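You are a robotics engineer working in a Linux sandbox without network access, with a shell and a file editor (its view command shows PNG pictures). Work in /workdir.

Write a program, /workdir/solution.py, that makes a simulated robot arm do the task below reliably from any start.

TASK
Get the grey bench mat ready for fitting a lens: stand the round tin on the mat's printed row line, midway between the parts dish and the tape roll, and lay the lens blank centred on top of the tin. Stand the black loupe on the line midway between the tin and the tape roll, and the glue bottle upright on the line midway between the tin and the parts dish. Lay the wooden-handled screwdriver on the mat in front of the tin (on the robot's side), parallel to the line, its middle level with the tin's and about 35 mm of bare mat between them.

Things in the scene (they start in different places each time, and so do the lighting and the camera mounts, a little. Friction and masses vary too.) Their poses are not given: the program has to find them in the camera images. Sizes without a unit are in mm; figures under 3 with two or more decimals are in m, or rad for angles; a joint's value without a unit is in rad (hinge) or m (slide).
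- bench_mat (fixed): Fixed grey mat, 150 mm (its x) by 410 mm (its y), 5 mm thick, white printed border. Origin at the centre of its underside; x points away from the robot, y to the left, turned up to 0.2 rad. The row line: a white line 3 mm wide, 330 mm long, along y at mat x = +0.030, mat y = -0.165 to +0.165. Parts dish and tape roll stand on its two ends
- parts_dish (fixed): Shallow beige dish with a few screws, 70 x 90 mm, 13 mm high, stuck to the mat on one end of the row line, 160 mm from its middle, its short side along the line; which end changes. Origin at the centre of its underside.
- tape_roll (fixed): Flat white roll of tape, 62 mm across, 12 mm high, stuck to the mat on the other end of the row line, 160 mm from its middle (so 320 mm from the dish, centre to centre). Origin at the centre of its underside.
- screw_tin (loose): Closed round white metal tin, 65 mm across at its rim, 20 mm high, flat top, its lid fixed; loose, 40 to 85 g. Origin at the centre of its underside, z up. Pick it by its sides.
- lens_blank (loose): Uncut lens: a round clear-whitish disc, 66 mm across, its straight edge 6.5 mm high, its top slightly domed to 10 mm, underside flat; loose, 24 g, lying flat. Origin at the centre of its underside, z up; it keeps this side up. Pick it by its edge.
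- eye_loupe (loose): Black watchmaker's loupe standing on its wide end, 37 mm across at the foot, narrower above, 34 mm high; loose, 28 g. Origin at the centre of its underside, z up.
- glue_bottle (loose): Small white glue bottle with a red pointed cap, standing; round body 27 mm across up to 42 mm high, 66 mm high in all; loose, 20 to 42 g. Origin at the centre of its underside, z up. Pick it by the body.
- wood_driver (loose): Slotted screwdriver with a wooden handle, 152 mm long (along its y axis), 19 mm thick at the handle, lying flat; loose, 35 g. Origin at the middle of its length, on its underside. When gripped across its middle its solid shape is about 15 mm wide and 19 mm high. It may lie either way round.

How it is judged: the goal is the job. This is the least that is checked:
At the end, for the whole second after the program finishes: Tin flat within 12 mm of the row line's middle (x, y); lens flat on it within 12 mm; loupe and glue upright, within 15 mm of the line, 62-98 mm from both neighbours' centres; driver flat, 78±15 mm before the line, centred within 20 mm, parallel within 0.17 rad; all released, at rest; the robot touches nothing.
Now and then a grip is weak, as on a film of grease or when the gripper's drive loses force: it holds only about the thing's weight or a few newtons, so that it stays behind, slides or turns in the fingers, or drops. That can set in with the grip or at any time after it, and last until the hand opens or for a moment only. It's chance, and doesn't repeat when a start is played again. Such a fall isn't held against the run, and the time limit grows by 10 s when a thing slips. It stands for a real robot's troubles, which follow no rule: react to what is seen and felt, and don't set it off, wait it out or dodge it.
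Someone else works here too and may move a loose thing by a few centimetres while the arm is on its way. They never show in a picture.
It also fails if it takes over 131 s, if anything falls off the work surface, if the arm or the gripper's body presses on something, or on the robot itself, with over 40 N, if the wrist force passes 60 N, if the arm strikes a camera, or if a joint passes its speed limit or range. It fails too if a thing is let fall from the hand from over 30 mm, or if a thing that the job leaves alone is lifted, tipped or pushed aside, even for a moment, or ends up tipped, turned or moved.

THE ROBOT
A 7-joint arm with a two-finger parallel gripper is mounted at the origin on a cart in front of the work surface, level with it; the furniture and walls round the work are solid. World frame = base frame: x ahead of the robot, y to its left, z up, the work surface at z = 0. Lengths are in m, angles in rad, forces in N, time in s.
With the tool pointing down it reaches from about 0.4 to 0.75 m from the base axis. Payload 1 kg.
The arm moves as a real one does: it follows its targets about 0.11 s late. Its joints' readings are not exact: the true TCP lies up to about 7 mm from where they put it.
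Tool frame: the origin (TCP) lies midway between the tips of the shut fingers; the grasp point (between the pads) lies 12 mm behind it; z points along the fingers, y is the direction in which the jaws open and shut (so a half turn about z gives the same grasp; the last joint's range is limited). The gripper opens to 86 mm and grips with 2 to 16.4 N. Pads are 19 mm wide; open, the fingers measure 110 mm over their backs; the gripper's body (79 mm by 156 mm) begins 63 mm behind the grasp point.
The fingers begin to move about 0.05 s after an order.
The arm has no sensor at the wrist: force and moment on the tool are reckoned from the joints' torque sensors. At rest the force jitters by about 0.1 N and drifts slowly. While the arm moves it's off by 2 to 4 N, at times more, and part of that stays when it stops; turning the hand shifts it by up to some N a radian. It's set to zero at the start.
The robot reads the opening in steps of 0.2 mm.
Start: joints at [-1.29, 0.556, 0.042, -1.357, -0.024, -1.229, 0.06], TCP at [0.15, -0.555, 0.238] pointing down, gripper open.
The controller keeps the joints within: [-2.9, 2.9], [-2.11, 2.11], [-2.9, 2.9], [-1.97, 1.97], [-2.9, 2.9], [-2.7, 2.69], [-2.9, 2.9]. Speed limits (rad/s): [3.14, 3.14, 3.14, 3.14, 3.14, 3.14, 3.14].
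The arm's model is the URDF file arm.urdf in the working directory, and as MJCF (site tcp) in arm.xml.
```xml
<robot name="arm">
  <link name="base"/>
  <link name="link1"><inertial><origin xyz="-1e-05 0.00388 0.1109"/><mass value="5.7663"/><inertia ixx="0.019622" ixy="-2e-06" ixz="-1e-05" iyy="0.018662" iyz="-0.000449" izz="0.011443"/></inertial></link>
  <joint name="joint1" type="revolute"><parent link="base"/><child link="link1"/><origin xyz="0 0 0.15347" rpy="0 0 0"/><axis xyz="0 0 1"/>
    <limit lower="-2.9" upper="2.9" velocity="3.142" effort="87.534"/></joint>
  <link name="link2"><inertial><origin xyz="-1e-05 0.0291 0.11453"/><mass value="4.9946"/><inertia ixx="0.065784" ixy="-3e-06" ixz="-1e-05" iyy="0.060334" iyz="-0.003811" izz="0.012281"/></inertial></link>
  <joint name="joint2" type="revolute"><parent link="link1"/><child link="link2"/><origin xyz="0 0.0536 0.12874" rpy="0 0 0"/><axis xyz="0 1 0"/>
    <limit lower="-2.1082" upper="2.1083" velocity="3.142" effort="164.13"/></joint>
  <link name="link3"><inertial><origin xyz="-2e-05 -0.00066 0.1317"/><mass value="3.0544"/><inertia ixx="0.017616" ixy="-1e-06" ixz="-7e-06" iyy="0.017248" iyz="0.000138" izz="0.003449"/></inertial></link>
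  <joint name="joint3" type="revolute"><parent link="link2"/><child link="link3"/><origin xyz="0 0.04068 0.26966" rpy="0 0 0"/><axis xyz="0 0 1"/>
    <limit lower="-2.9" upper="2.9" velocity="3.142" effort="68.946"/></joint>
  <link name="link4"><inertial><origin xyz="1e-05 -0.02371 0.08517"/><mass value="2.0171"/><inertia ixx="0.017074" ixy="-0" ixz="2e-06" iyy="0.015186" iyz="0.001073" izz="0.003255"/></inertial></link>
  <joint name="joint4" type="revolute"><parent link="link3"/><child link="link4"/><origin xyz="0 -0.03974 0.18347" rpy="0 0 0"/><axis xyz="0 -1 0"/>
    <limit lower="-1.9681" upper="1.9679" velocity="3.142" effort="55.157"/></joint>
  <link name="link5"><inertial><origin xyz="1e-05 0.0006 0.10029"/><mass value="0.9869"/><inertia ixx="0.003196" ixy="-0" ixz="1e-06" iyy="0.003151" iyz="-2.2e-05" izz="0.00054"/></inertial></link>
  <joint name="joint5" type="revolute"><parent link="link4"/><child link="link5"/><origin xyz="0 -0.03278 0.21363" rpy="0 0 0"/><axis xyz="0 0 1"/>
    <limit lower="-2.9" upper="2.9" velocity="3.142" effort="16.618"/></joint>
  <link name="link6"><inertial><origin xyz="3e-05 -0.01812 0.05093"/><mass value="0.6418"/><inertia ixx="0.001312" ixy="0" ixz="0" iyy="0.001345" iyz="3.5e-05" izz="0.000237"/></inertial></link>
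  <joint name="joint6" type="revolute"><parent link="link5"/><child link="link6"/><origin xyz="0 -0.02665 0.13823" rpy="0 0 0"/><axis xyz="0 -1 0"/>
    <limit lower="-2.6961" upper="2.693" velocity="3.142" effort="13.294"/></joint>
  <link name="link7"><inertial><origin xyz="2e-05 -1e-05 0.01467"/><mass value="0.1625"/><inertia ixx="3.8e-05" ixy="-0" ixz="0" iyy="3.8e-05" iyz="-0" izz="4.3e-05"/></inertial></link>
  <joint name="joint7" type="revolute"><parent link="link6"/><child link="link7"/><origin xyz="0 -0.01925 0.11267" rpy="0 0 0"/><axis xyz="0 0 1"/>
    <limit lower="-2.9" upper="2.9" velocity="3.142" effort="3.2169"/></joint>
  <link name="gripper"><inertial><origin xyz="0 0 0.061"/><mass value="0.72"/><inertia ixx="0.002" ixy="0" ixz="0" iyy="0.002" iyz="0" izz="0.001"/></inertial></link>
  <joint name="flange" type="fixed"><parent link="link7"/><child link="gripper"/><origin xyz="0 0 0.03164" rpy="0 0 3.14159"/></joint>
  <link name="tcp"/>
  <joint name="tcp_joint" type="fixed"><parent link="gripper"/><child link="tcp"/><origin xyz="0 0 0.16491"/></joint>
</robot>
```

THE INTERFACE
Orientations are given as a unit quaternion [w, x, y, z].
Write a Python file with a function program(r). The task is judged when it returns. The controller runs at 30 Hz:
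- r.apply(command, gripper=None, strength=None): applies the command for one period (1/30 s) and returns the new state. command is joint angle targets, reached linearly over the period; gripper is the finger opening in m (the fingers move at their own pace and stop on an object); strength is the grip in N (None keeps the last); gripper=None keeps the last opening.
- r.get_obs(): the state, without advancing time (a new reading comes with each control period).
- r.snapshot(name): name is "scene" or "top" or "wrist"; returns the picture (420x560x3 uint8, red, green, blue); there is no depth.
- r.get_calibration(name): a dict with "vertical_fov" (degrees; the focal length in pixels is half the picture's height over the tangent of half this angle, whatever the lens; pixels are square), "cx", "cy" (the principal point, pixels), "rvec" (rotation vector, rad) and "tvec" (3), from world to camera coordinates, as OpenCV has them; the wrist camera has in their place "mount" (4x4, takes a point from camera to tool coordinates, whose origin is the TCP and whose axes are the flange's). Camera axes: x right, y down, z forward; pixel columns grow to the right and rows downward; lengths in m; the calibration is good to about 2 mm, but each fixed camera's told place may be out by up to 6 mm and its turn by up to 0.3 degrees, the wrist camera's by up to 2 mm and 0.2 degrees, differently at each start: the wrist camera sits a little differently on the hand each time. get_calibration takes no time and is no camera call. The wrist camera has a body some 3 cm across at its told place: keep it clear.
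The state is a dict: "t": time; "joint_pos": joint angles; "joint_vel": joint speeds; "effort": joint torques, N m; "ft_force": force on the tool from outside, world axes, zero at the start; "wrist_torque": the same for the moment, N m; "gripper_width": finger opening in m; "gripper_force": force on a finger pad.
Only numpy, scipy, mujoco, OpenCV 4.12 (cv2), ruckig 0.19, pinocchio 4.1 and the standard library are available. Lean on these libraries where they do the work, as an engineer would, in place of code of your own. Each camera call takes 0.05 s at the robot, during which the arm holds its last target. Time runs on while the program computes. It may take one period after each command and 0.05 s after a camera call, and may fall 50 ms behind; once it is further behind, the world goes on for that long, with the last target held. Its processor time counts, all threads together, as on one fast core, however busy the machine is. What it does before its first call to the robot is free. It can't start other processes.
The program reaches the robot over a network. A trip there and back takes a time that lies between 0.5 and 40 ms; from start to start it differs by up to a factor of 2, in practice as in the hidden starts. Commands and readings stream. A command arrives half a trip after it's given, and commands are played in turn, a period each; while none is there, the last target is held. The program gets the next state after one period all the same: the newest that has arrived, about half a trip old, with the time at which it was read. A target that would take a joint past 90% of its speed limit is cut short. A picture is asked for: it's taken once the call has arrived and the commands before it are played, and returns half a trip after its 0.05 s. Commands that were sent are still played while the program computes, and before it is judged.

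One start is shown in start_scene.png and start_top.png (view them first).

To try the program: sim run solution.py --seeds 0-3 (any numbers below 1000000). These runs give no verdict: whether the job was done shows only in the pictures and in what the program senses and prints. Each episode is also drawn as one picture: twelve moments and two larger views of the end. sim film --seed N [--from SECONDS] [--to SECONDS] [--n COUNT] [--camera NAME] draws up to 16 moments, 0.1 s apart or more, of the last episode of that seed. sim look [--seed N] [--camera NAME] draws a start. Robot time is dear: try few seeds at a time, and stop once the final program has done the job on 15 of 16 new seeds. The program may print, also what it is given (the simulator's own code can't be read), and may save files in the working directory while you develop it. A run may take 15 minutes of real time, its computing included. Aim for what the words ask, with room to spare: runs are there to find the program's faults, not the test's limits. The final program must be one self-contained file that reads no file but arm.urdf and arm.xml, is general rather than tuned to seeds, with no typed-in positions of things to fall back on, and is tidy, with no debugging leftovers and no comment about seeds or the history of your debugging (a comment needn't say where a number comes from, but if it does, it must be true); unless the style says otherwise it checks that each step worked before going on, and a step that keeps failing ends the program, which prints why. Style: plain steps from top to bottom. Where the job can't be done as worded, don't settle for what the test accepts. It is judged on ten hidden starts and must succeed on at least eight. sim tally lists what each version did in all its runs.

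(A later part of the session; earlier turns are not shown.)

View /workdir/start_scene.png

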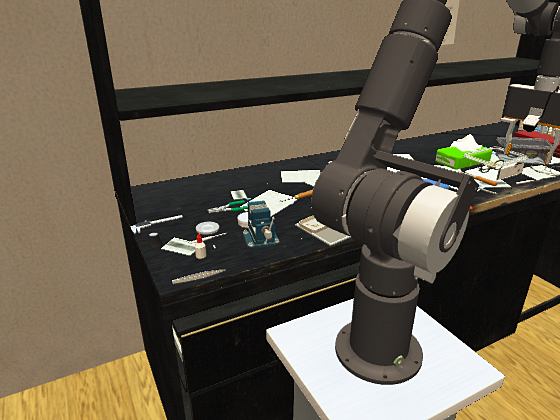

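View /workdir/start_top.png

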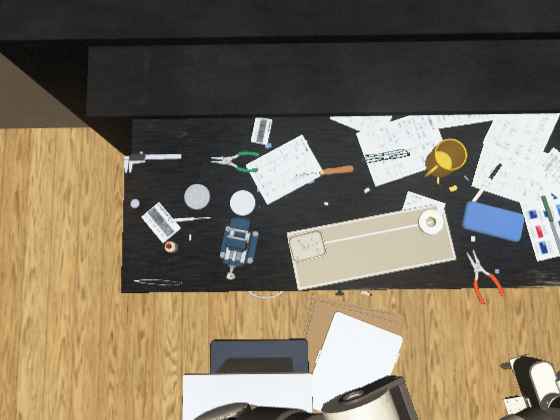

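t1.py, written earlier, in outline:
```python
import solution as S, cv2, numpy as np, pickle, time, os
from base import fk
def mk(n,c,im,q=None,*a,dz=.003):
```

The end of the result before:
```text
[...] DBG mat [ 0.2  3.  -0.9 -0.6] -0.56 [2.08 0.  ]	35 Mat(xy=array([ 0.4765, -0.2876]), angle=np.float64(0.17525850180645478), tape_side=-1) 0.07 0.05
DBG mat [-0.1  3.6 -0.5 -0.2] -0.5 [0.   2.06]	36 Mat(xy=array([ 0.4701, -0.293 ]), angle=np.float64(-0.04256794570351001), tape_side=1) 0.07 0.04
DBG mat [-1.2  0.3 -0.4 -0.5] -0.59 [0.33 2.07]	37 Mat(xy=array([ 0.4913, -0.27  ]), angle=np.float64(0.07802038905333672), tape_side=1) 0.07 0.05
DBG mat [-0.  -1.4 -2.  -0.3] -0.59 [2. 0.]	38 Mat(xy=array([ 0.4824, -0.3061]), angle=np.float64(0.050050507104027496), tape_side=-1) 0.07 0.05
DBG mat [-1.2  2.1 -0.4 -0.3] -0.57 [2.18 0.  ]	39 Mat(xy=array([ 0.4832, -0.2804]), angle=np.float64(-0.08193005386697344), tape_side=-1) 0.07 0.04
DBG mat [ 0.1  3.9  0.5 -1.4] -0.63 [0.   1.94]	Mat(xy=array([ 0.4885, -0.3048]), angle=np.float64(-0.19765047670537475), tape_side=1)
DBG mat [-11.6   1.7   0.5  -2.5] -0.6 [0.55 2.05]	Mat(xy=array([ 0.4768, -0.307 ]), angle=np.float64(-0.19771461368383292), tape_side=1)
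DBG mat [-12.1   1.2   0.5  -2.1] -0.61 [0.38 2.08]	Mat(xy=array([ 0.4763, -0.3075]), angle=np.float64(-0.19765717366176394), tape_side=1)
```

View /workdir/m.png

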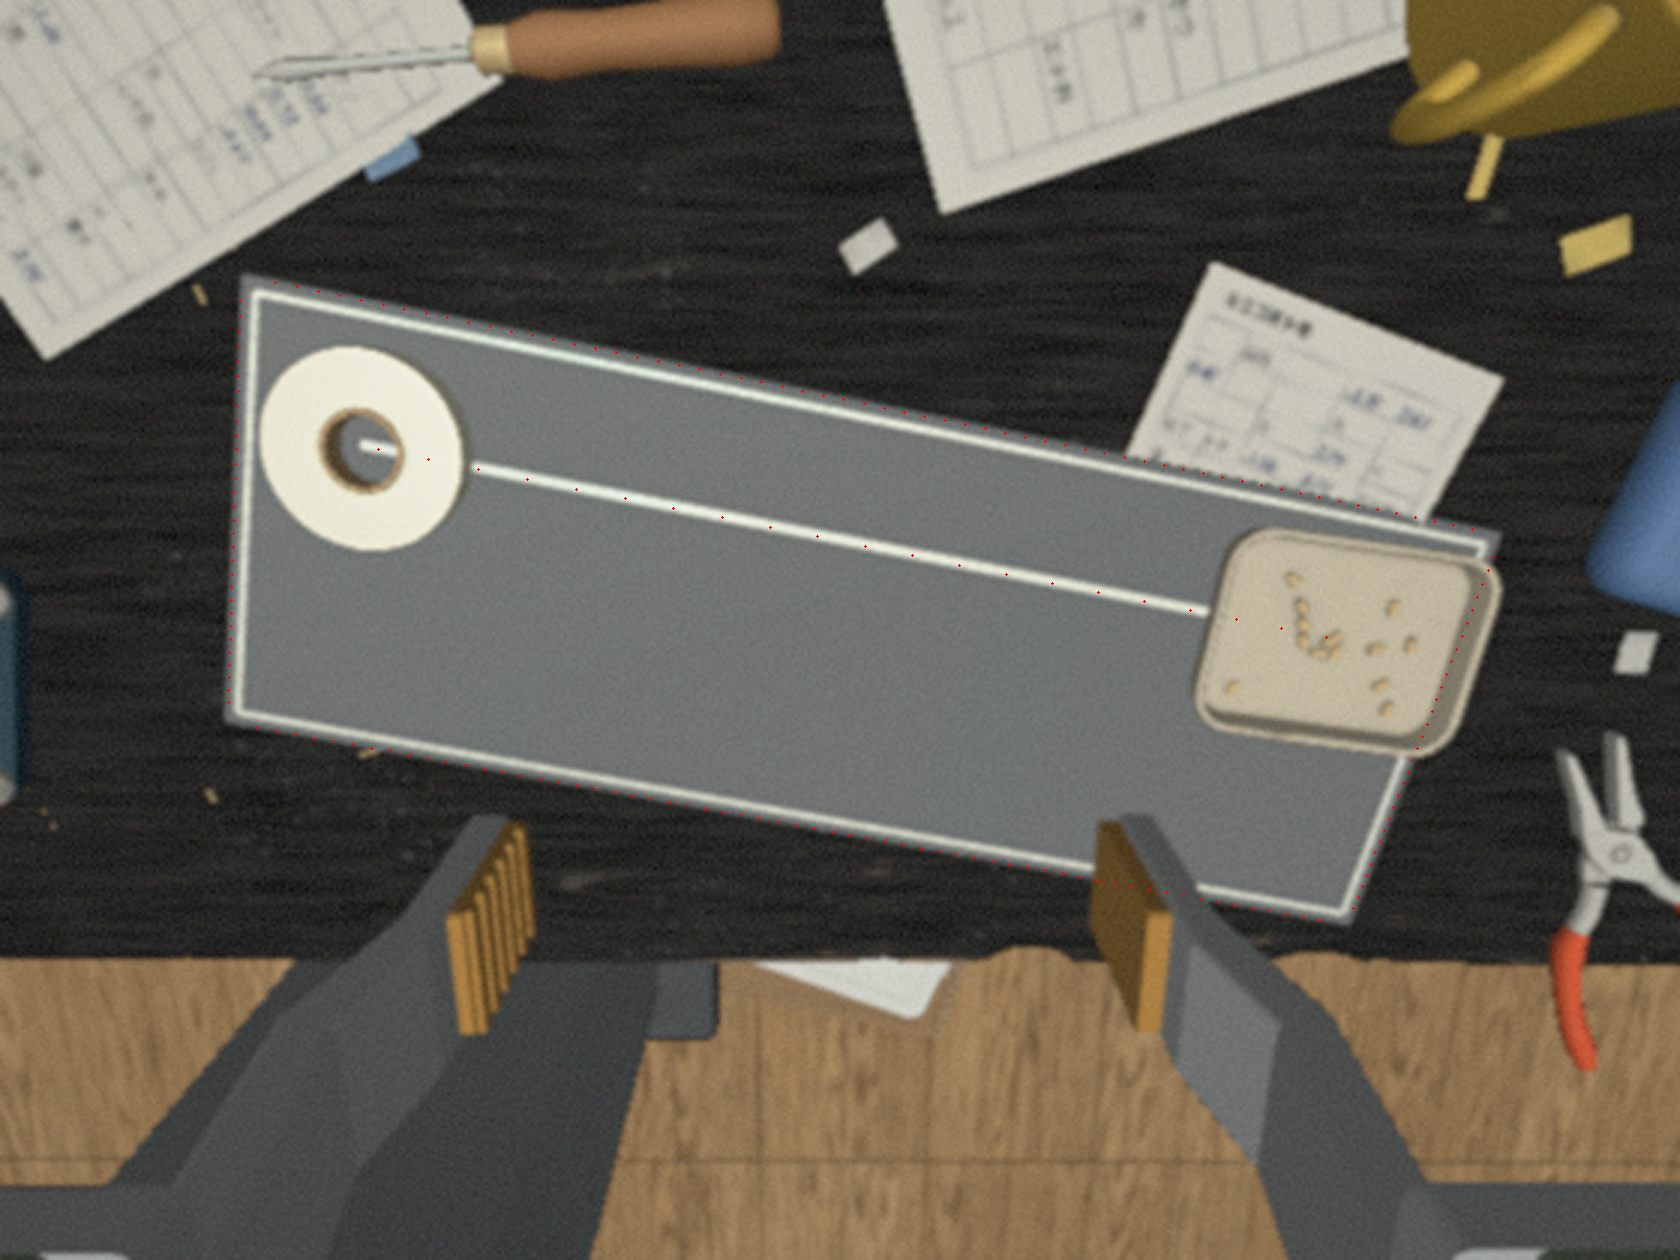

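```bash
cd /workdir; sed -i '/^BORDER_INSET/d' solution.py; cat >> solution.py <<'E'


def find_fixtures(view):
    """Upright cylinders (x, y, radius, height) that cover the blue-green vice and the yellow mug."""
    plan = Plan(view, BENCH_LOW, BENCH_HIGH, 0.7 * FIXTURE_HEIGHT)
    cylinders = []
    for mask in (plan.colour(200, 14, 75, 50), plan.colour(46, 10, 150, 70)):
        mask = cv2.morphologyEx(mask.astype(np.uint8), cv2.MORPH_OPEN, np.ones((2, 2)))
        for points in plan.blobs(cv2.morphologyEx(mask, cv2.MORPH_CLOSE, np.ones((11, 11))), 0.0025):
            hull = cv2.convexHull(points.astype(np.float32))
            low, high = points.min(0), points.max(0)
            for x, y in np.mgrid[low[0]:high[0]:0.012, low[1]:high[1]:0.012].reshape(2, -1).T:
                depth = cv2.pointPolygonTest(hull, (x, y), True)
                if depth > 0.002:
                    cylinders.append((x, y, depth, FIXTURE_HEIGHT))
    return np.reshape(cylinders, (-1, 4))


def spot_discs(view, name, low, high, z):
    """The tin or the lens: a plain pale disc. The brightest comes first, as the tin outshines the lens."""
    radius, rim = SHAPES[name].radius, {"tin": 0.020, "lens": 0.0065}[name]
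    plan = Plan(view, low, high, z + rim)
    found = []
    for score, xy in plan.circles(radius, 0.5):
        inside = plan.round_about(xy, 0.006, 0.012, 0.020, 0.026)
        dim, middle = np.percentile(inside, (8, 50))
        print('DBG disc', name, xy.round(4), z, round(score, 2), round(dim), round(middle))
        if middle > 120 and dim > 0.8 * middle and all(distance(xy, t.xy) > radius for _, t in found):
            found.append((middle, Thing(name, xy, z)))
    return [thing for _, thing in sorted(found, key=lambda f: -f[0])]


def spot_loupes(view, name, low, high, z):
    """A small plain bright disc in a black rim."""
    plan = Plan(view, low, high, z + 0.033)
    found = []
    for score, xy in plan.circles(0.0115, 0.5):
        glass = plan.round_about(xy, 0.002, 0.005, 0.008)
        rim = plan.round_about(xy, 0.013, 0.014, 0.015).min(0)
        dim, middle = np.percentile(glass, (5, 50))
        if middle > 100 and dim > 0.8 * middle and np.percentile(rim, 75) < 0.6 * middle:
            print('DBG loupe', xy.round(4), round(score, 2), round(dim), round(middle), round(np.percentile(rim, 75)))
            found.append(Thing(name, xy, z))
    return found


def outline_strength(view, slopes, base, axis):
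    """How much of an edge there is round a bottle's body with this base and axis."""
    across = np.linalg.svd(axis[None])[2][1:]
    ring = base + SHAPES["glue"].radius * unit(np.arange(16) * np.pi / 8).T @ across
    corners = cv2.convexHull(view.project(np.vstack([ring, ring + 0.033 * axis])).astype(np.float32))[:, 0]
    sides = np.roll(corners, -1, 0) - corners
    lengths = np.linalg.norm(sides, axis=1)
    normals = sides[:, ::-1] * [1, -1] / lengths[:, None]
    points = corners + sides * np.array([0.2, 0.5, 0.8])[:, None, None]
    points = points + normals * np.arange(-2, 3)[:, None, None, None]
    slope = sum(ndimage.map_coordinates(slopes[k], (points[..., 1], points[..., 0]), order=1) * normals[:, k]
                for k in (0, 1))
    return np.average(np.minimum(np.abs(slope).max(0) / 50, 1).mean(0), weights=lengths)


def spot_bottles(view, name, low, high, z):
    """A small red patch; the body's outline tells whether the bottle stands or which way it lies."""
    plan = Plan(view, low, high, z + CAP_HEIGHT)
    grey = cv2.GaussianBlur(cv2.cvtColor(view.image, cv2.COLOR_RGB2GRAY).astype(np.float32), (0, 0), 1.0)
    slopes = cv2.Sobel(grey, cv2.CV_32F, 1, 0), cv2.Sobel(grey, cv2.CV_32F, 0, 1)
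    radius, found = LYING_GLUE.radius, []
    for points in plan.blobs(plan.colour(358, 12, 125, 60), 50e-6):
        if np.ptp(points, axis=0).max() > 0.032:
            continue
        cap = points.mean(0)
        standing = outline_strength(view, slopes, np.append(cap, z), np.array([0, 0, 1.0]))
        options = [(standing + 0.1, Thing(name, cap, z))]
        cap = view.at_height(cap, z + CAP_HEIGHT, z + radius)
        for heading in np.arange(-np.pi, np.pi, 0.08):
            base = cap - CAP_HEIGHT * unit(heading)
            strength = outline_strength(view, slopes, np.append(base, z + radius), np.append(unit(heading), 0))
            options.append((strength, Thing(name, base + LYING_GLUE.length / 2 * unit(heading), z, heading)))
        print('DBG glue', points.mean(0).round(4), round(standing, 2), round(max(o[0] for o in options[1:]), 2))
        found.append(max(options, key=lambda option: option[0]))
    return [thing for strength, thing in sorted(found, key=lambda f: -f[0]) if strength > 0.5]


def spot_drivers(view, name, low, high, z):
    """A brown patch of the handle's size; the shaft is at the end that has the yellow ferrule."""
    plan = Plan(view, low, high, z + SHAPES[name].radius)
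    yellow = (plan.rgb[..., 1].astype(np.float32) - plan.rgb[..., 2])
    found = []
    for points in plan.blobs(plan.colour(23, 10, 95, 60), 700e-6):
        centre = points.mean(0)
        axes = np.linalg.svd(points - centre, full_matrices=False)[2]
        local = (points - centre) @ axes.T
        length, width = np.ptp(local, axis=0)
        if not (0.068 < length < 0.095 and 0.013 < width < 0.026):
            continue
        ends = [(centre + local[:, 0].min() * axes[0], -axes[0]), (centre + local[:, 0].max() * axes[0], axes[0])]
        beyond = np.linspace(0.002, 0.007, 6)[:, None]
        brass = [plan.sample(yellow, end + beyond * outward).mean() for end, outward in ends]
        print('DBG driver', round(length, 4), round(width, 4), np.round(brass))
        butt, outward = ends[np.argmin(brass)]
        found.append(Thing(name, butt - outward * DRIVER_LENGTH / 2, z, np.arctan2(outward[1], outward[0])))
    return found


SPOTTERS = {"driver": spot_drivers, "glue": spot_bottles, "loupe": spot_loupes, "tin": spot_discs, "lens": spot_discs}
E
cat > t2.py <<'E'
from t1 import *
I=[]
for i,v in enumerate(tops()):
    print('--',i)
    im=cv2.resize(v.image,None,fx=2,fy=2)
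    def dot(xy,z,c,r=3): cv2.circle(im,tuple((v.project(np.r_[xy,z])*2+.5).round().astype(int)),r,c,-1)
    t=time.process_time()
    F=S.find_fixtures(v)
    for f in F: dot(f[:2],.07,(255,0,255),1)
    for n,c in zip(S.SPOTTERS,[(0,255,0),(0,255,255),(255,0,0),(0,0,255),None]):
        T=S.SPOTTERS[n](v,n,S.BENCH_LOW,S.BENCH_HIGH,0)
        if len(T)!=(2 if n in('tin','lens') else 1) or n=='glue' and T[0].heading is not None: print('!!!!',i,n,T)
        if T and c: dot(T[0].xy,.02,c)
    print(len(F),round(time.process_time()-t,2))
    I.append(cv2.resize(im[230:610,220:980],None,fx=.5,fy=.5,interpolation=cv2.INTER_AREA))
cv2.imwrite('m.png',np.vstack([np.hstack(I[k:k+5]) for k in range(0,40,5)])[...,::-1])
for k,n,xy in [(3,'driver',(.65,-.22)),(6,'driver',(.65,-.22)),(9,'glue',(.58,.02)),(10,'glue',(.58,.02)),(13,'glue',(.58,.02)),(15,'glue',(.58,.02))]+[(k,'loupe',(.59,.13)) for k in (9,10,13,14,15)]+[(k,n,(.57,.26)) for k in (14,15) for n in ('tin','lens')]+[(k,n,(.43,.19)) for k in (15,16,17,18,21) for n in ('tin','lens')]:
    print(k,S.SPOTTERS[n](V[k],n,np.array(xy)-.1,np.array(xy)+.1,0))
E
python3 t2.py > o.txt; grep '!!!' o.txt; head -60 o.txt; tail -62 o.txt
```

View /workdir/m.png

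```text
!!!! 0 tin [Thing(name='tin', xy=array([0.5816, 0.2642]), z=0, heading=None), Thing(name='tin', xy=array([0.4359, 0.1843]), z=0, heading=None), Thing(name='tin', xy=array([ 0.6873, -0.5342]), z=0, heading=None)]
!!!! 0 lens [Thing(name='lens', xy=array([0.5837, 0.2672]), z=0, heading=None), Thing(name='lens', xy=array([ 0.4849, -0.4849]), z=0, heading=None), Thing(name='lens', xy=array([0.4365, 0.1885]), z=0, heading=None), Thing(name='lens', xy=array([ 0.6906, -0.5373]), z=0, heading=None)]
!!!! 1 tin [Thing(name='tin', xy=array([0.4818, 0.1744]), z=0, heading=None), Thing(name='tin', xy=array([ 0.5436, -0.4084]), z=0, heading=None), Thing(name='tin', xy=array([0.5736, 0.2602]), z=0, heading=None)]
!!!! 1 lens [Thing(name='lens', xy=array([0.4829, 0.1764]), z=0, heading=None), Thing(name='lens', xy=array([ 0.5454, -0.4123]), z=0, heading=None), Thing(name='lens', xy=array([0.5757, 0.2631]), z=0, heading=None)]
!!!! 2 tin [Thing(name='tin', xy=array([0.6235, 0.1424]), z=0, heading=None), Thing(name='tin', xy=array([0.4738, 0.1744]), z=0, heading=None), Thing(name='tin', xy=array([ 0.6953, -0.5382]), z=0, heading=None)]
!!!! 2 lens [Thing(name='lens', xy=array([0.6261, 0.1442]), z=0, heading=None), Thing(name='lens', xy=array([0.4748, 0.1764]), z=0, heading=None), Thing(name='lens', xy=array([ 0.6987, -0.5434]), z=0, heading=None)]
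!!!! 3 tin [Thing(name='tin', xy=array([ 0.4917, -0.145 ]), z=0, heading=None), Thing(name='tin', xy=array([ 0.5975, -0.0013]), z=0, heading=None), Thing(name='tin', xy=array([ 0.4997, -0.4803]), z=0, heading=None), Thing(name='tin', xy=array([0.6454, 0.1225]), z=0, heading=None)]
!!!! 3 lens [Thing(name='lens', xy=array([0.5999, 0.001 ]), z=0, heading=None), Thing(name='lens', xy=array([ 0.493 , -0.1462]), z=0, heading=None), Thing(name='lens', xy=array([ 0.5011, -0.4849]), z=0, heading=None), Thing(name='lens', xy=array([0.6483, 0.124 ]), z=0, heading=None)]
!!!! 8 lens [Thing(name='lens', xy=array([0.5878, 0.2773]), z=0, heading=None), Thing(name='lens', xy=array([ 0.491 , -0.0675]), z=0, heading=None), Thing(name='lens', xy=array([0.4466, 0.1906]), z=0, heading=None)]
!!!! 11 tin [Thing(name='tin', xy=array([0.6055, 0.1324]), z=0, heading=None), Thing(name='tin', xy=array([ 0.5297, -0.119 ]), z=0, heading=None), Thing(name='tin', xy=array([0.4498, 0.1684]), z=0, heading=None)]
!!!! 11 lens [Thing(name='lens', xy=array([0.6079, 0.1341]), z=0, heading=None), Thing(name='lens', xy=array([ 0.5313, -0.12  ]), z=0, heading=None), Thing(name='lens', xy=array([0.4507, 0.1704]), z=0, heading=None)]
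!!!! 12 loupe [Thing(name='loupe', xy=array([0.6012, 0.2634]), z=0, heading=None), Thing(name='loupe', xy=array([ 0.6724, -0.0133]), z=0, heading=None)]
!!!! 13 tin [Thing(name='tin', xy=array([0.5616, 0.2781]), z=0, heading=None), Thing(name='tin', xy=array([ 0.5077, -0.4264]), z=0, heading=None), Thing(name='tin', xy=array([0.6335, 0.1404]), z=0, heading=None)]
!!!! 16 tin [Thing(name='tin', xy=array([0.6115, 0.1324]), z=0, heading=None), Thing(name='tin', xy=array([ 0.5057, -0.4643]), z=0, heading=None), Thing(name='tin', xy=array([0.4738, 0.1903]), z=0, heading=None)]
!!!! 16 lens [Thing(name='lens', xy=array([0.614 , 0.1341]), z=0, heading=None), Thing(name='lens', xy=array([ 0.5071, -0.4688]), z=0, heading=None), Thing(name='lens', xy=array([0.4769, 0.1946]), z=0, heading=None)]
!!!! 18 loupe []
!!!! 24 tin [Thing(name='tin', xy=array([ 0.5037, -0.131 ]), z=0, heading=None), Thing(name='tin', xy=array([0.5716, 0.2662]), z=0, heading=None), Thing(name='tin', xy=array([0.4359, 0.1863]), z=0, heading=None)]
!!!! 24 lens [Thing(name='lens', xy=array([ 0.5051, -0.1321]), z=0, heading=None), Thing(name='lens', xy=array([0.5736, 0.2692]), z=0, heading=None), Thing(name='lens', xy=array([ 0.5051, -0.4688]), z=0, heading=None), Thing(name='lens', xy=array([0.4365, 0.1885]), z=0, heading=None)]
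!!!! 25 tin [Thing(name='tin', xy=array([0.5955, 0.2662]), z=0, heading=None), Thing(name='tin', xy=array([ 0.4898, -0.5042]), z=0, heading=None), Thing(name='tin', xy=array([0.5995, 0.1344]), z=0, heading=None)]
!!!! 25 lens [Thing(name='lens', xy=array([0.5978, 0.2692]), z=0, heading=None), Thing(name='lens', xy=array([ 0.491 , -0.5091]), z=0, heading=None), Thing(name='lens', xy=array([0.6019, 0.1361]), z=0, heading=None)]
!!!! 28 tin [Thing(name='tin', xy=array([0.5816, 0.2761]), z=0, heading=None), Thing(name='tin', xy=array([ 0.4957, -0.4244]), z=0, heading=None), Thing(name='tin', xy=array([ 0.6015, -0.0013]), z=0, heading=None)]
!!!! 28 lens [Thing(name='lens', xy=array([0.5837, 0.2793]), z=0, heading=None), Thing(name='lens', xy=array([ 0.497 , -0.4285]), z=0, heading=None), Thing(name='lens', xy=array([ 0.6039, -0.001 ]), z=0, heading=None)]
!!!! 31 tin [Thing(name='tin', xy=array([ 0.5297, -0.1629]), z=0, heading=None), Thing(name='tin', xy=array([0.4458, 0.1803]), z=0, heading=None), Thing(name='tin', xy=array([0.6195, 0.1324]), z=0, heading=None)]
!!!! 32 tin [Thing(name='tin', xy=array([0.6434, 0.1145]), z=0, heading=None), Thing(name='tin', xy=array([ 0.5117, -0.137 ]), z=0, heading=None), Thing(name='tin', xy=array([ 0.6095, -0.0113]), z=0, heading=None)]
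!!!! 32 lens [Thing(name='lens', xy=array([0.6462, 0.118 ]), z=0, heading=None), Thing(name='lens', xy=array([ 0.5132, -0.1361]), z=0, heading=None), Thing(name='lens', xy=array([ 0.612 , -0.0111]), z=0, heading=None)]
!!!! 36 tin [Thing(name='tin', xy=array([ 0.5077, -0.133 ]), z=0, heading=None), Thing(name='tin', xy=array([0.6275, 0.1145]), z=0, heading=None), Thing(name='tin', xy=array([0.5756, 0.2562]), z=0, heading=None)]
!!!! 37 tin [Thing(name='tin', xy=array([0.4419, 0.1863]), z=0, heading=None), Thing(name='tin', xy=array([ 0.5317, -0.4384]), z=0, heading=None), Thing(name='tin', xy=array([0.5895, 0.2542]), z=0, heading=None)]
!!!! 37 lens [Thing(name='lens', xy=array([0.4426, 0.1906]), z=0, heading=None), Thing(name='lens', xy=array([ 0.5333, -0.4426]), z=0, heading=None), Thing(name='lens', xy=array([0.5918, 0.2591]), z=0, heading=None)]
-- 0
DBG driver 0.0787 0.0213 [75.  5.]
DBG glue [0.5885 0.015 ] 1.0 0.62
DBG loupe [0.6012 0.1349] 1.03 223 230 36
DBG disc tin [0.4359 0.1843] 0 1.08 215 226
DBG disc tin [0.5816 0.2642] 0 1.02 248 249
DBG disc tin [ 0.5496 -0.155 ] 0 0.85 151 244
DBG disc tin [ 0.6873 -0.5342] 0 0.52 113 120
!!!! 0 tin [Thing(name='tin', xy=array([0.5816, 0.2642]), z=0, heading=None), Thing(name='tin', xy=array([0.4359, 0.1843]), z=0, heading=None), Thing(name='tin', xy=array([ 0.6873, -0.5342]), z=0, heading=None)]
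DBG disc lens [0.4365 0.1885] 0 1.08 216 227
DBG disc lens [0.5837 0.2672] 0 0.95 248 250
DBG disc lens [ 0.5515 -0.1542] 0 0.84 152 242
DBG disc lens [ 0.6765 -0.499 ] 0 0.52 103 131
DBG disc lens [ 0.6906 -0.5373] 0 0.51 113 120
DBG disc lens [ 0.4849 -0.4849] 0 0.5 201 228
!!!! 0 lens [Thing(name='lens', xy=array([0.5837, 0.2672]), z=0, heading=None), Thing(name='lens', xy=array([ 0.4849, -0.4849]), z=0, heading=None), Thing(name='lens', xy=array([0.4365, 0.1885]), z=0, heading=None), Thing(name='lens', xy=array([ 0.6906, -0.5373]), z=0, heading=None)]
86 0.09
-- 1
DBG driver 0.0784 0.0215 [79.  9.]
DBG glue [0.6107 0.1301] 1.0 0.75
DBG loupe [0.6032 0.0005] 1.04 223 225 34
DBG disc tin [0.5736 0.2602] 0 0.95 215 218
DBG disc tin [ 0.4858 -0.0811] 0 0.89 164 249
DBG disc tin [0.4818 0.1744] 0 0.86 242 244
DBG disc tin [ 0.5436 -0.4084] 0 0.53 212 230
DBG disc tin [ 0.6734 -0.4963] 0 0.51 80 131
!!!! 1 tin [Thing(name='tin', xy=array([0.4818, 0.1744]), z=0, heading=None), Thing(name='tin', xy=array([ 0.5436, -0.4084]), z=0, heading=None), Thing(name='tin', xy=array([0.5736, 0.2602]), z=0, heading=None)]
DBG disc lens [0.5757 0.2631] 0 0.94 216 218
DBG disc lens [ 0.4869 -0.0816] 0 0.86 164 250
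DBG disc lens [0.4829 0.1764] 0 0.84 242 244
DBG disc lens [ 0.5454 -0.4123] 0 0.54 213 230
DBG disc lens [ 0.6765 -0.501 ] 0 0.52 80 132
!!!! 1 lens [Thing(name='lens', xy=array([0.4829, 0.1764]), z=0, heading=None), Thing(name='lens', xy=array([ 0.5454, -0.4123]), z=0, heading=None), Thing(name='lens', xy=array([0.5757, 0.2631]), z=0, heading=None)]
89 0.08
-- 2
DBG driver 0.0767 0.0216 [ 3. 73.]
DBG glue [0.5904 0.2673] 1.0 0.93
DBG loupe [ 0.6111 -0.0014] 1.06 217 224 40
DBG disc tin [0.6235 0.1424] 0 1.04 242 244
DBG disc tin [0.4738 0.1744] 0 0.86 216 218
DBG disc tin [ 0.5297 -0.149 ] 0 0.83 167 245
DBG disc tin [ 0.6953 -0.5382] 0 0.55 112 133
!!!! 2 tin [Thing(name='tin', xy=array([0.6235, 0.1424]), z=0, heading=None), Thing(name='tin', xy=array([0.4738, 0.1744]), z=0, heading=None), Thing(name='tin', xy=array([ 0.6953, -0.5382]), z=0, heading=None)]
DBG disc lens [0.6261 0.1442] 0 1.06 242 243
DBG disc lens [0.4748 0.1764] 0 0.83 215 217
DBG disc lens [ 0.5313 -0.1502] 0 0.81 169 245
DBG disc lens [ 0.6987 -0.5434] 0 0.56 112 133
!!!! 2 lens [Thing(name='lens', xy=array([0.6261, 0.1442]), z=0, heading=None), Thing(name='lens', xy=array([0.4748, 0.1764]), z=0, heading=None), Thing(name='lens', xy=array([ 0.6987, -0.5434]), z=0, heading=None)]
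136 0.08
-- 3
DBG driver 0.0789 0.0224 [ 3. 71.]
DBG glue [0.4704 0.1859] 1.0 1.0
DBG loupe [0.5874 0.2752] 1.01 224 232 42
DBG disc tin [0.6454 0.1225] 0 1.08 220 228
DBG disc tin [ 0.5975 -0.0013] 0 1.06 250 251
DBG disc tin [ 0.4917 -0.145 ] 0 0.85 206 252
DBG disc tin [ 0.4997 -0.4803] 0 0.56 211 236
!!!! 3 tin [Thing(name='tin', xy=array([ 0.4917, -0.145 ]), z=0, heading=None), Thing(name='tin', xy=array([ 0.5975, -0.0013]), z=0, heading=None), Thing(name='tin', xy=array([ 0.4997, -0.4803]), z=0, heading=None), Thing(name='tin', xy=array([0.6454, 0.1225]), z=0, heading=None)]
DBG disc lens [0.6483 0.124 ] 0 1.11 220 228
DBG disc lens [0.5999 0.001 ] 0 1.04 250 251
DBG disc lens [0.5999 0.003 ] 0 1.02 234 235
DBG disc lens [ 0.5192 -0.4647] 0 0.8 165 245
DBG disc lens [ 0.6926 -0.5353] 0 0.52 99 103
90 0.08
-- 39
DBG driver 0.0785 0.0225 [59.  0.]
DBG glue [0.6097 0.1223] 1.0 0.71
DBG loupe [0.6052 0.0084] 1.02 207 215 38
DBG disc tin [0.4478 0.1684] 0 1.1 205 207
DBG disc tin [0.6035 0.2761] 0 1.08 235 237
DBG disc tin [ 0.4997 -0.4404] 0 0.9 171 242
DBG disc lens [0.4486 0.1704] 0 1.1 205 207
DBG disc lens [0.6059 0.2793] 0 1.05 236 237
DBG disc lens [ 0.5011 -0.4446] 0 0.87 169 242
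DBG disc lens [ 0.7128 -0.5353] 0 0.5 99 110
100 0.08
DBG driver 0.0779 0.0181 [51.  3.]
3 [Thing(name='driver', xy=array([ 0.6515, -0.212 ]), z=0, heading=np.float64(-1.5071517397562264))]
DBG driver 0.0791 0.0195 [57.  2.]
6 [Thing(name='driver', xy=array([ 0.6543, -0.2107]), z=0, heading=np.float64(-1.4838234207255474))]
DBG glue [0.5797 0.0107] 1.0 0.61
9 [Thing(name='glue', xy=array([0.5797, 0.0107]), z=0, heading=None)]
DBG glue [0.5813 0.0072] 1.0 0.57
10 [Thing(name='glue', xy=array([0.5813, 0.0072]), z=0, heading=None)]
DBG glue [0.5817 0.0054] 0.93 0.93
13 [Thing(name='glue', xy=array([0.5817, 0.0054]), z=0, heading=None)]
DBG glue [0.5804 0.0077] 0.96 0.66
15 [Thing(name='glue', xy=array([0.5804, 0.0077]), z=0, heading=None)]
DBG loupe [0.592  0.1307] 1.07 218 226 46
9 [Thing(name='loupe', xy=array([0.592 , 0.1307]), z=0, heading=None)]
DBG loupe [0.5936 0.1279] 1.1 228 233 45
10 [Thing(name='loupe', xy=array([0.5936, 0.1279]), z=0, heading=None)]
DBG loupe [0.5943 0.1279] 1.07 212 220 49
13 [Thing(name='loupe', xy=array([0.5943, 0.1279]), z=0, heading=None)]
DBG loupe [0.5952 0.1255] 0.78 213 216 56
14 [Thing(name='loupe', xy=array([0.5952, 0.1255]), z=0, heading=None)]
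DBG loupe [0.5932 0.1296] 1.07 223 228 40
15 [Thing(name='loupe', xy=array([0.5932, 0.1296]), z=0, heading=None)]
DBG disc tin [0.5754 0.2565] 0 0.93 243 245
14 [Thing(name='tin', xy=array([0.5754, 0.2565]), z=0, heading=None)]
14 []
DBG disc tin [0.5737 0.2584] 0 1.03 250 251
15 [Thing(name='tin', xy=array([0.5737, 0.2584]), z=0, heading=None)]
DBG disc lens [0.5733 0.2625] 0 0.74 250 251
15 [Thing(name='lens', xy=array([0.5733, 0.2625]), z=0, heading=None)]
DBG disc tin [0.4337 0.1817] 0 1.07 215 219
15 [Thing(name='tin', xy=array([0.4337, 0.1817]), z=0, heading=None)]
DBG disc lens [0.4271 0.1816] 0 0.78 215 218
15 [Thing(name='lens', xy=array([0.4271, 0.1816]), z=0, heading=None)]
DBG disc tin [0.433  0.1821] 0 0.65 209 215
16 [Thing(name='tin', xy=array([0.433 , 0.1821]), z=0, heading=None)]
DBG disc lens [0.428  0.1825] 0 0.69 209 215
16 [Thing(name='lens', xy=array([0.428 , 0.1825]), z=0, heading=None)]
17 []
DBG disc lens [0.4286 0.1828] 0 0.55 208 214
17 [Thing(name='lens', xy=array([0.4286, 0.1828]), z=0, heading=None)]
18 []
18 []
DBG disc tin [0.4327 0.1912] 0 0.6 209 215
21 [Thing(name='tin', xy=array([0.4327, 0.1912]), z=0, heading=None)]
DBG disc lens [0.4282 0.1909] 0 0.67 209 215
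21 [Thing(name='lens', xy=array([0.4282, 0.1909]), z=0, heading=None)]
```

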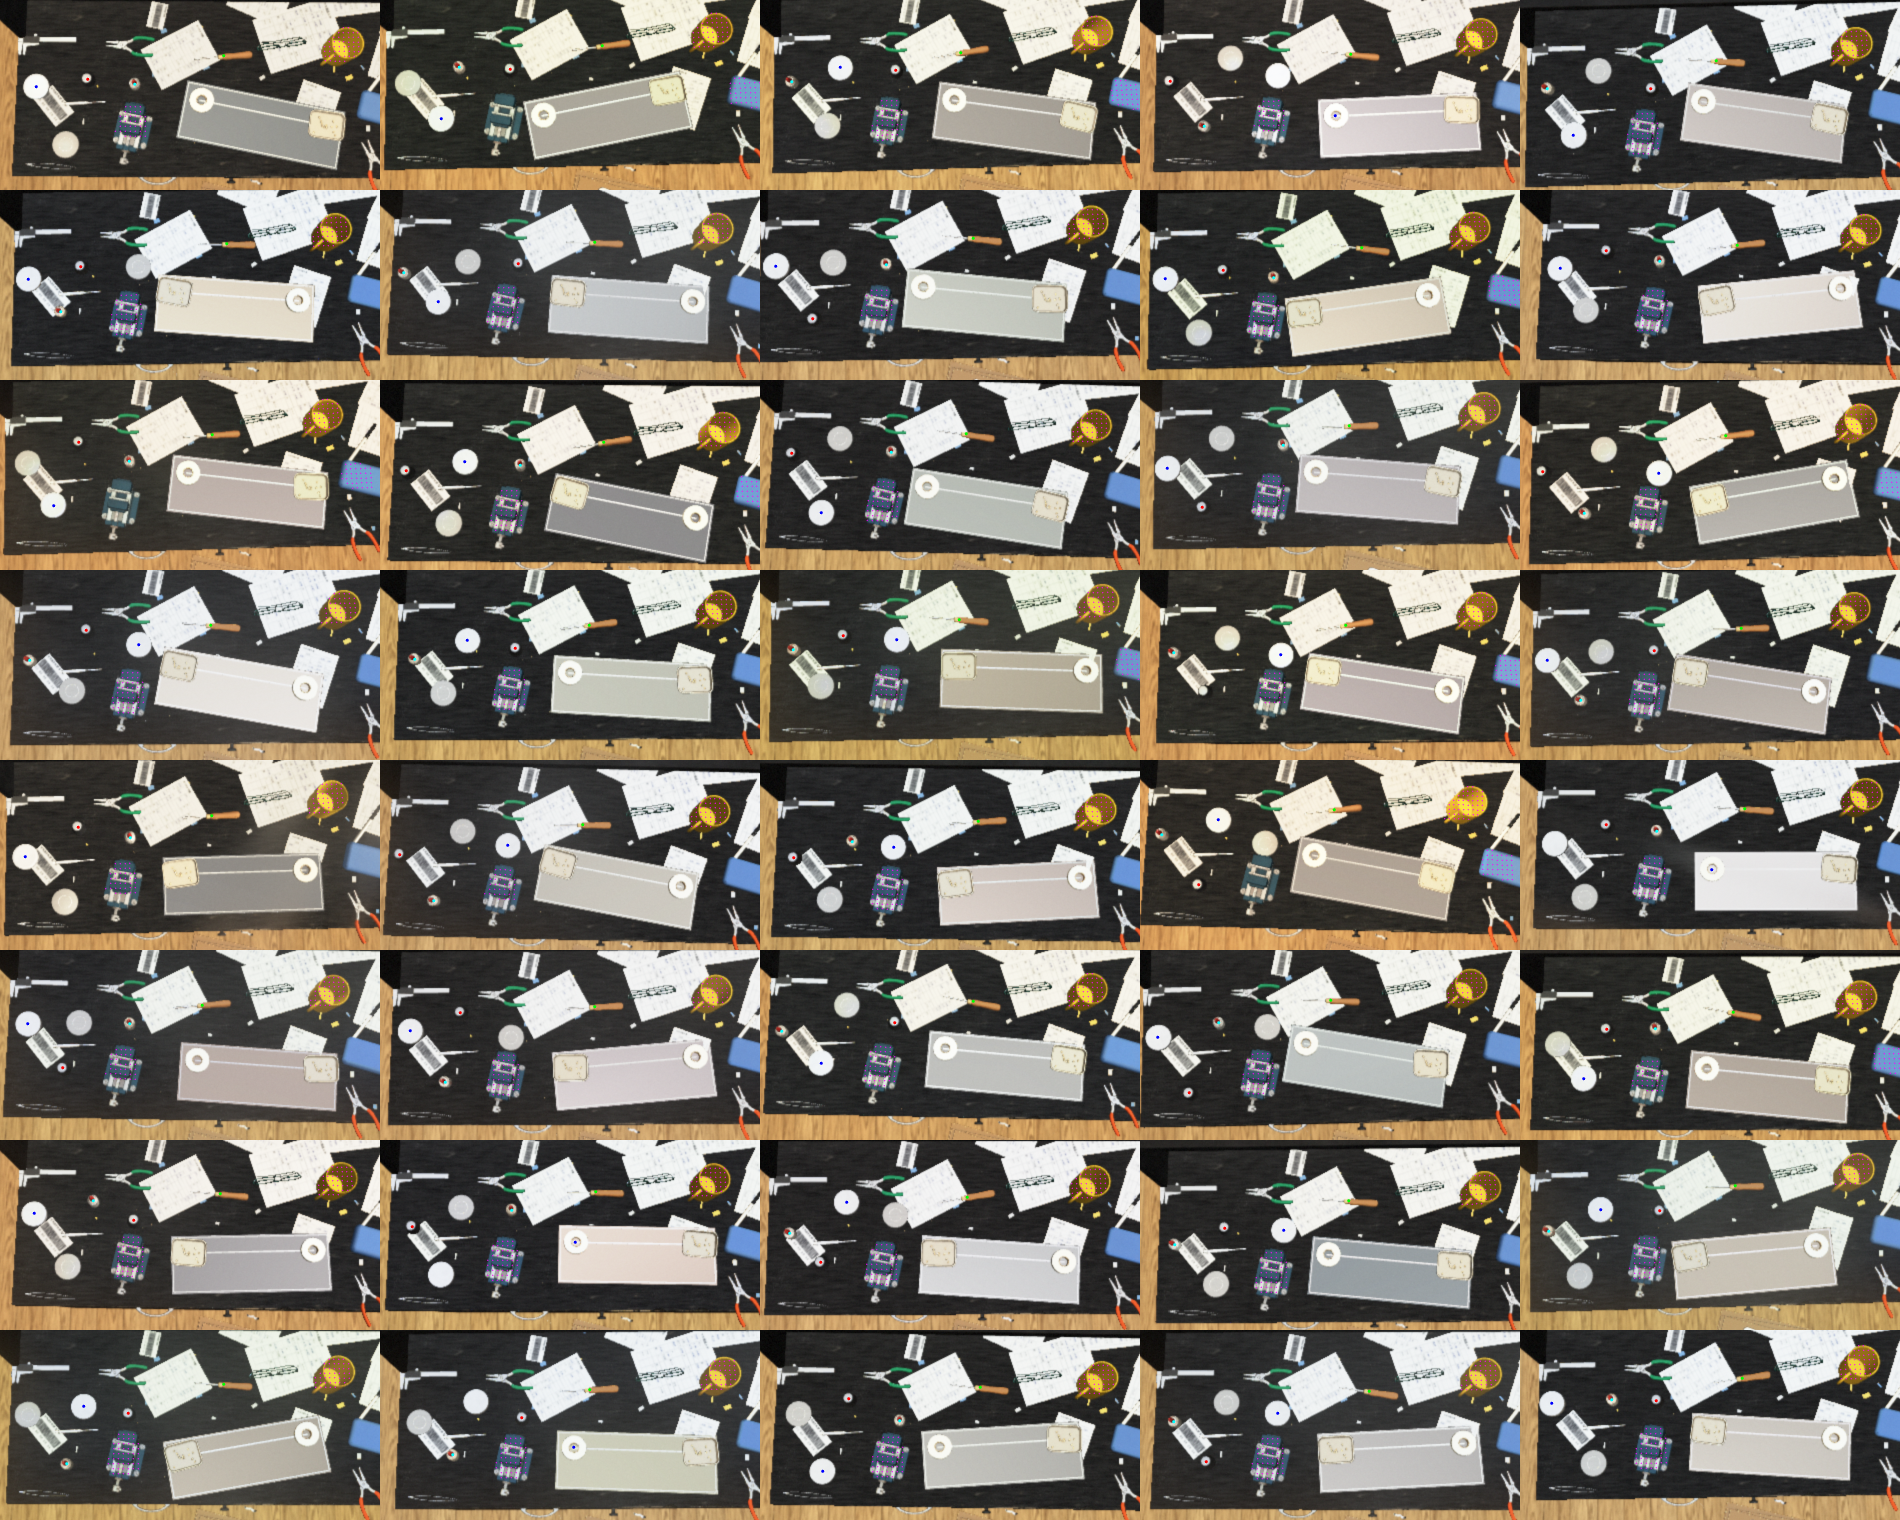

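```bash
cd /workdir; grep -A6 -E '^-- (12|18)$' o.txt | grep -v disc; cat > t3.py <<'E'
from t1 import *
I=[]
for k in (15,16,17,18):
    c=np.array([.43,.183]);pl=S.Plan(V[k],c-.05,c+.05,.0065)
    print(k,[(r,round(pl.circles(r/1000,.1)[0][0],2)) for r in np.arange(31.5,36,.5)],[(r,round(pl.circles(r/1000,.1)[0][0],2)) for r in np.arange(14,19,1)])
    I.append(cv2.resize(pl.rgb,(480,480),interpolation=cv2.INTER_CUBIC))
for k in (14,15):
    c=np.array([.575,.258]);pl=S.Plan(V[k],c-.05,c+.05,.02)
    print(k,[(r,round(pl.circles(r/1000,.1)[0][0],2)) for r in np.arange(30.5,36,.5)]);I.append(cv2.resize(pl.rgb,(480,480),interpolation=cv2.INTER_CUBIC))
T=tops()
for k,c in ((18,(.47,.18)),(12,(.672,-.013))):
    c=np.array(c);pl=S.Plan(T[k],c-.05,c+.05,.033);print(pl.circles(.0115,.3)[:2]);I.append(cv2.resize(pl.rgb,(480,480),interpolation=cv2.INTER_CUBIC))
cv2.imwrite('m.png',np.vstack([np.hstack(I[k:k+4]) for k in (0,4)])[...,::-1])
E
python3 t3.py | sed 's/np.float..//g'; grep 'DBG loupe' o.txt | awk '{print $(NF-3),$(NF-2),$(NF-1),$NF}' | sort | paste - - - - -
```

View /workdir/m.png

```text
-- 12
DBG driver 0.0769 0.0212 [ 1. 62.]
DBG glue [0.6114 0.0056] 1.0 0.84
DBG loupe [0.6012 0.2634] 1.02 203 213 32
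DBG loupe [ 0.6724 -0.0133] 0.54 214 238 140
!!!! 12 loupe [Thing(name='loupe', xy=array([0.6012, 0.2634]), z=0, heading=None), Thing(name='loupe', xy=array([ 0.6724, -0.0133]), z=0, heading=None)]
--
-- 18
DBG driver 0.0766 0.0219 [ 5. 76.]
DBG glue [0.5884 0.2724] 1.0 0.89
!!!! 18 loupe []
15 [((31.5), (0.45)), ((32.0), (0.49)), ((32.5), (0.57)), ((33.0), (0.8)), ((33.5), (1.04)), ((34.0), (1.06)), ((34.5), (0.84)), ((35.0), (0.56)), ((35.5), (0.46))] [(np.int64(14), (0.81)), (np.int64(15), (0.92)), (np.int64(16), (0.92)), (np.int64(17), (0.83)), (np.int64(18), (0.95))]
16 [((31.5), (0.38)), ((32.0), (0.43)), ((32.5), (0.5)), ((33.0), (0.71)), ((33.5), (1.04)), ((34.0), (0.96)), ((34.5), (0.58)), ((35.0), (0.46)), ((35.5), (0.46))] [(np.int64(14), (0.55)), (np.int64(15), (1.06)), (np.int64(16), (0.97)), (np.int64(17), (0.87)), (np.int64(18), (0.77))]
17 [((31.5), (0.33)), ((32.0), (0.37)), ((32.5), (0.42)), ((33.0), (0.55)), ((33.5), (0.97)), ((34.0), (0.94)), ((34.5), (0.51)), ((35.0), (0.44)), ((35.5), (0.39))] [(np.int64(14), (0.55)), (np.int64(15), (0.96)), (np.int64(16), (0.99)), (np.int64(17), (0.8)), (np.int64(18), (0.7))]
18 [((31.5), (0.36)), ((32.0), (0.36)), ((32.5), (0.37)), ((33.0), (0.48)), ((33.5), (0.78)), ((34.0), (0.94)), ((34.5), (0.58)), ((35.0), (0.51)), ((35.5), (0.45))] [(np.int64(14), (0.55)), (np.int64(15), (0.74)), (np.int64(16), (1.01)), (np.int64(17), (0.78)), (np.int64(18), (0.62))]
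14 [((30.5), (0.39)), ((31.0), (0.44)), ((31.5), (0.53)), ((32.0), (0.7)), ((32.5), (0.94)), ((33.0), (0.91)), ((33.5), (0.61)), ((34.0), (0.51)), ((34.5), (0.5)), ((35.0), (0.48)), ((35.5), (0.4))]
15 [((30.5), (0.47)), ((31.0), (0.53)), ((31.5), (0.65)), ((32.0), (0.89)), ((32.5), (1.01)), ((33.0), (0.91)), ((33.5), (0.74)), ((34.0), (0.6)), ((34.5), (0.51)), ((35.0), (0.45)), ((35.5), (0.43))]
[((0.8269371), array([0.4892, 0.1932])), ((0.38332516), array([0.4358, 0.1735]))]
[((0.52080417), array([ 0.6852, -0.0432])), ((0.4896416), array([ 0.6734, -0.0136]))]
0.54 214 238 140	0.78 213 216 56	0.84 209 212 59	0.99 204 212 36	0.99 208 218 40
1.0 193 209 52	1.01 221 227 39	1.01 224 232 42	1.02 203 213 32	1.02 207 214 38
1.02 207 215 38	1.02 211 214 36	1.02 221 224 41	1.03 206 210 43	1.03 210 215 35
1.03 217 221 45	1.03 219 225 48	1.03 223 230 36	1.04 203 209 41	1.04 203 212 35
1.04 205 213 32	1.04 207 210 51	1.04 211 216 35	1.04 223 225 34	1.05 202 212 37
1.05 204 209 55	1.05 206 210 47	1.05 210 219 47	1.05 212 217 32	1.05 212 217 35
1.06 197 209 50	1.06 200 209 39	1.06 217 224 40	1.07 196 206 42	1.07 207 212 48
1.07 212 220 49	1.07 214 228 46	1.07 217 225 39	1.07 218 226 46	1.07 223 228 40
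1.08 198 215 35	1.08 204 212 34	1.08 204 212 47	1.09 209 214 38	1.1 228 233 45
```

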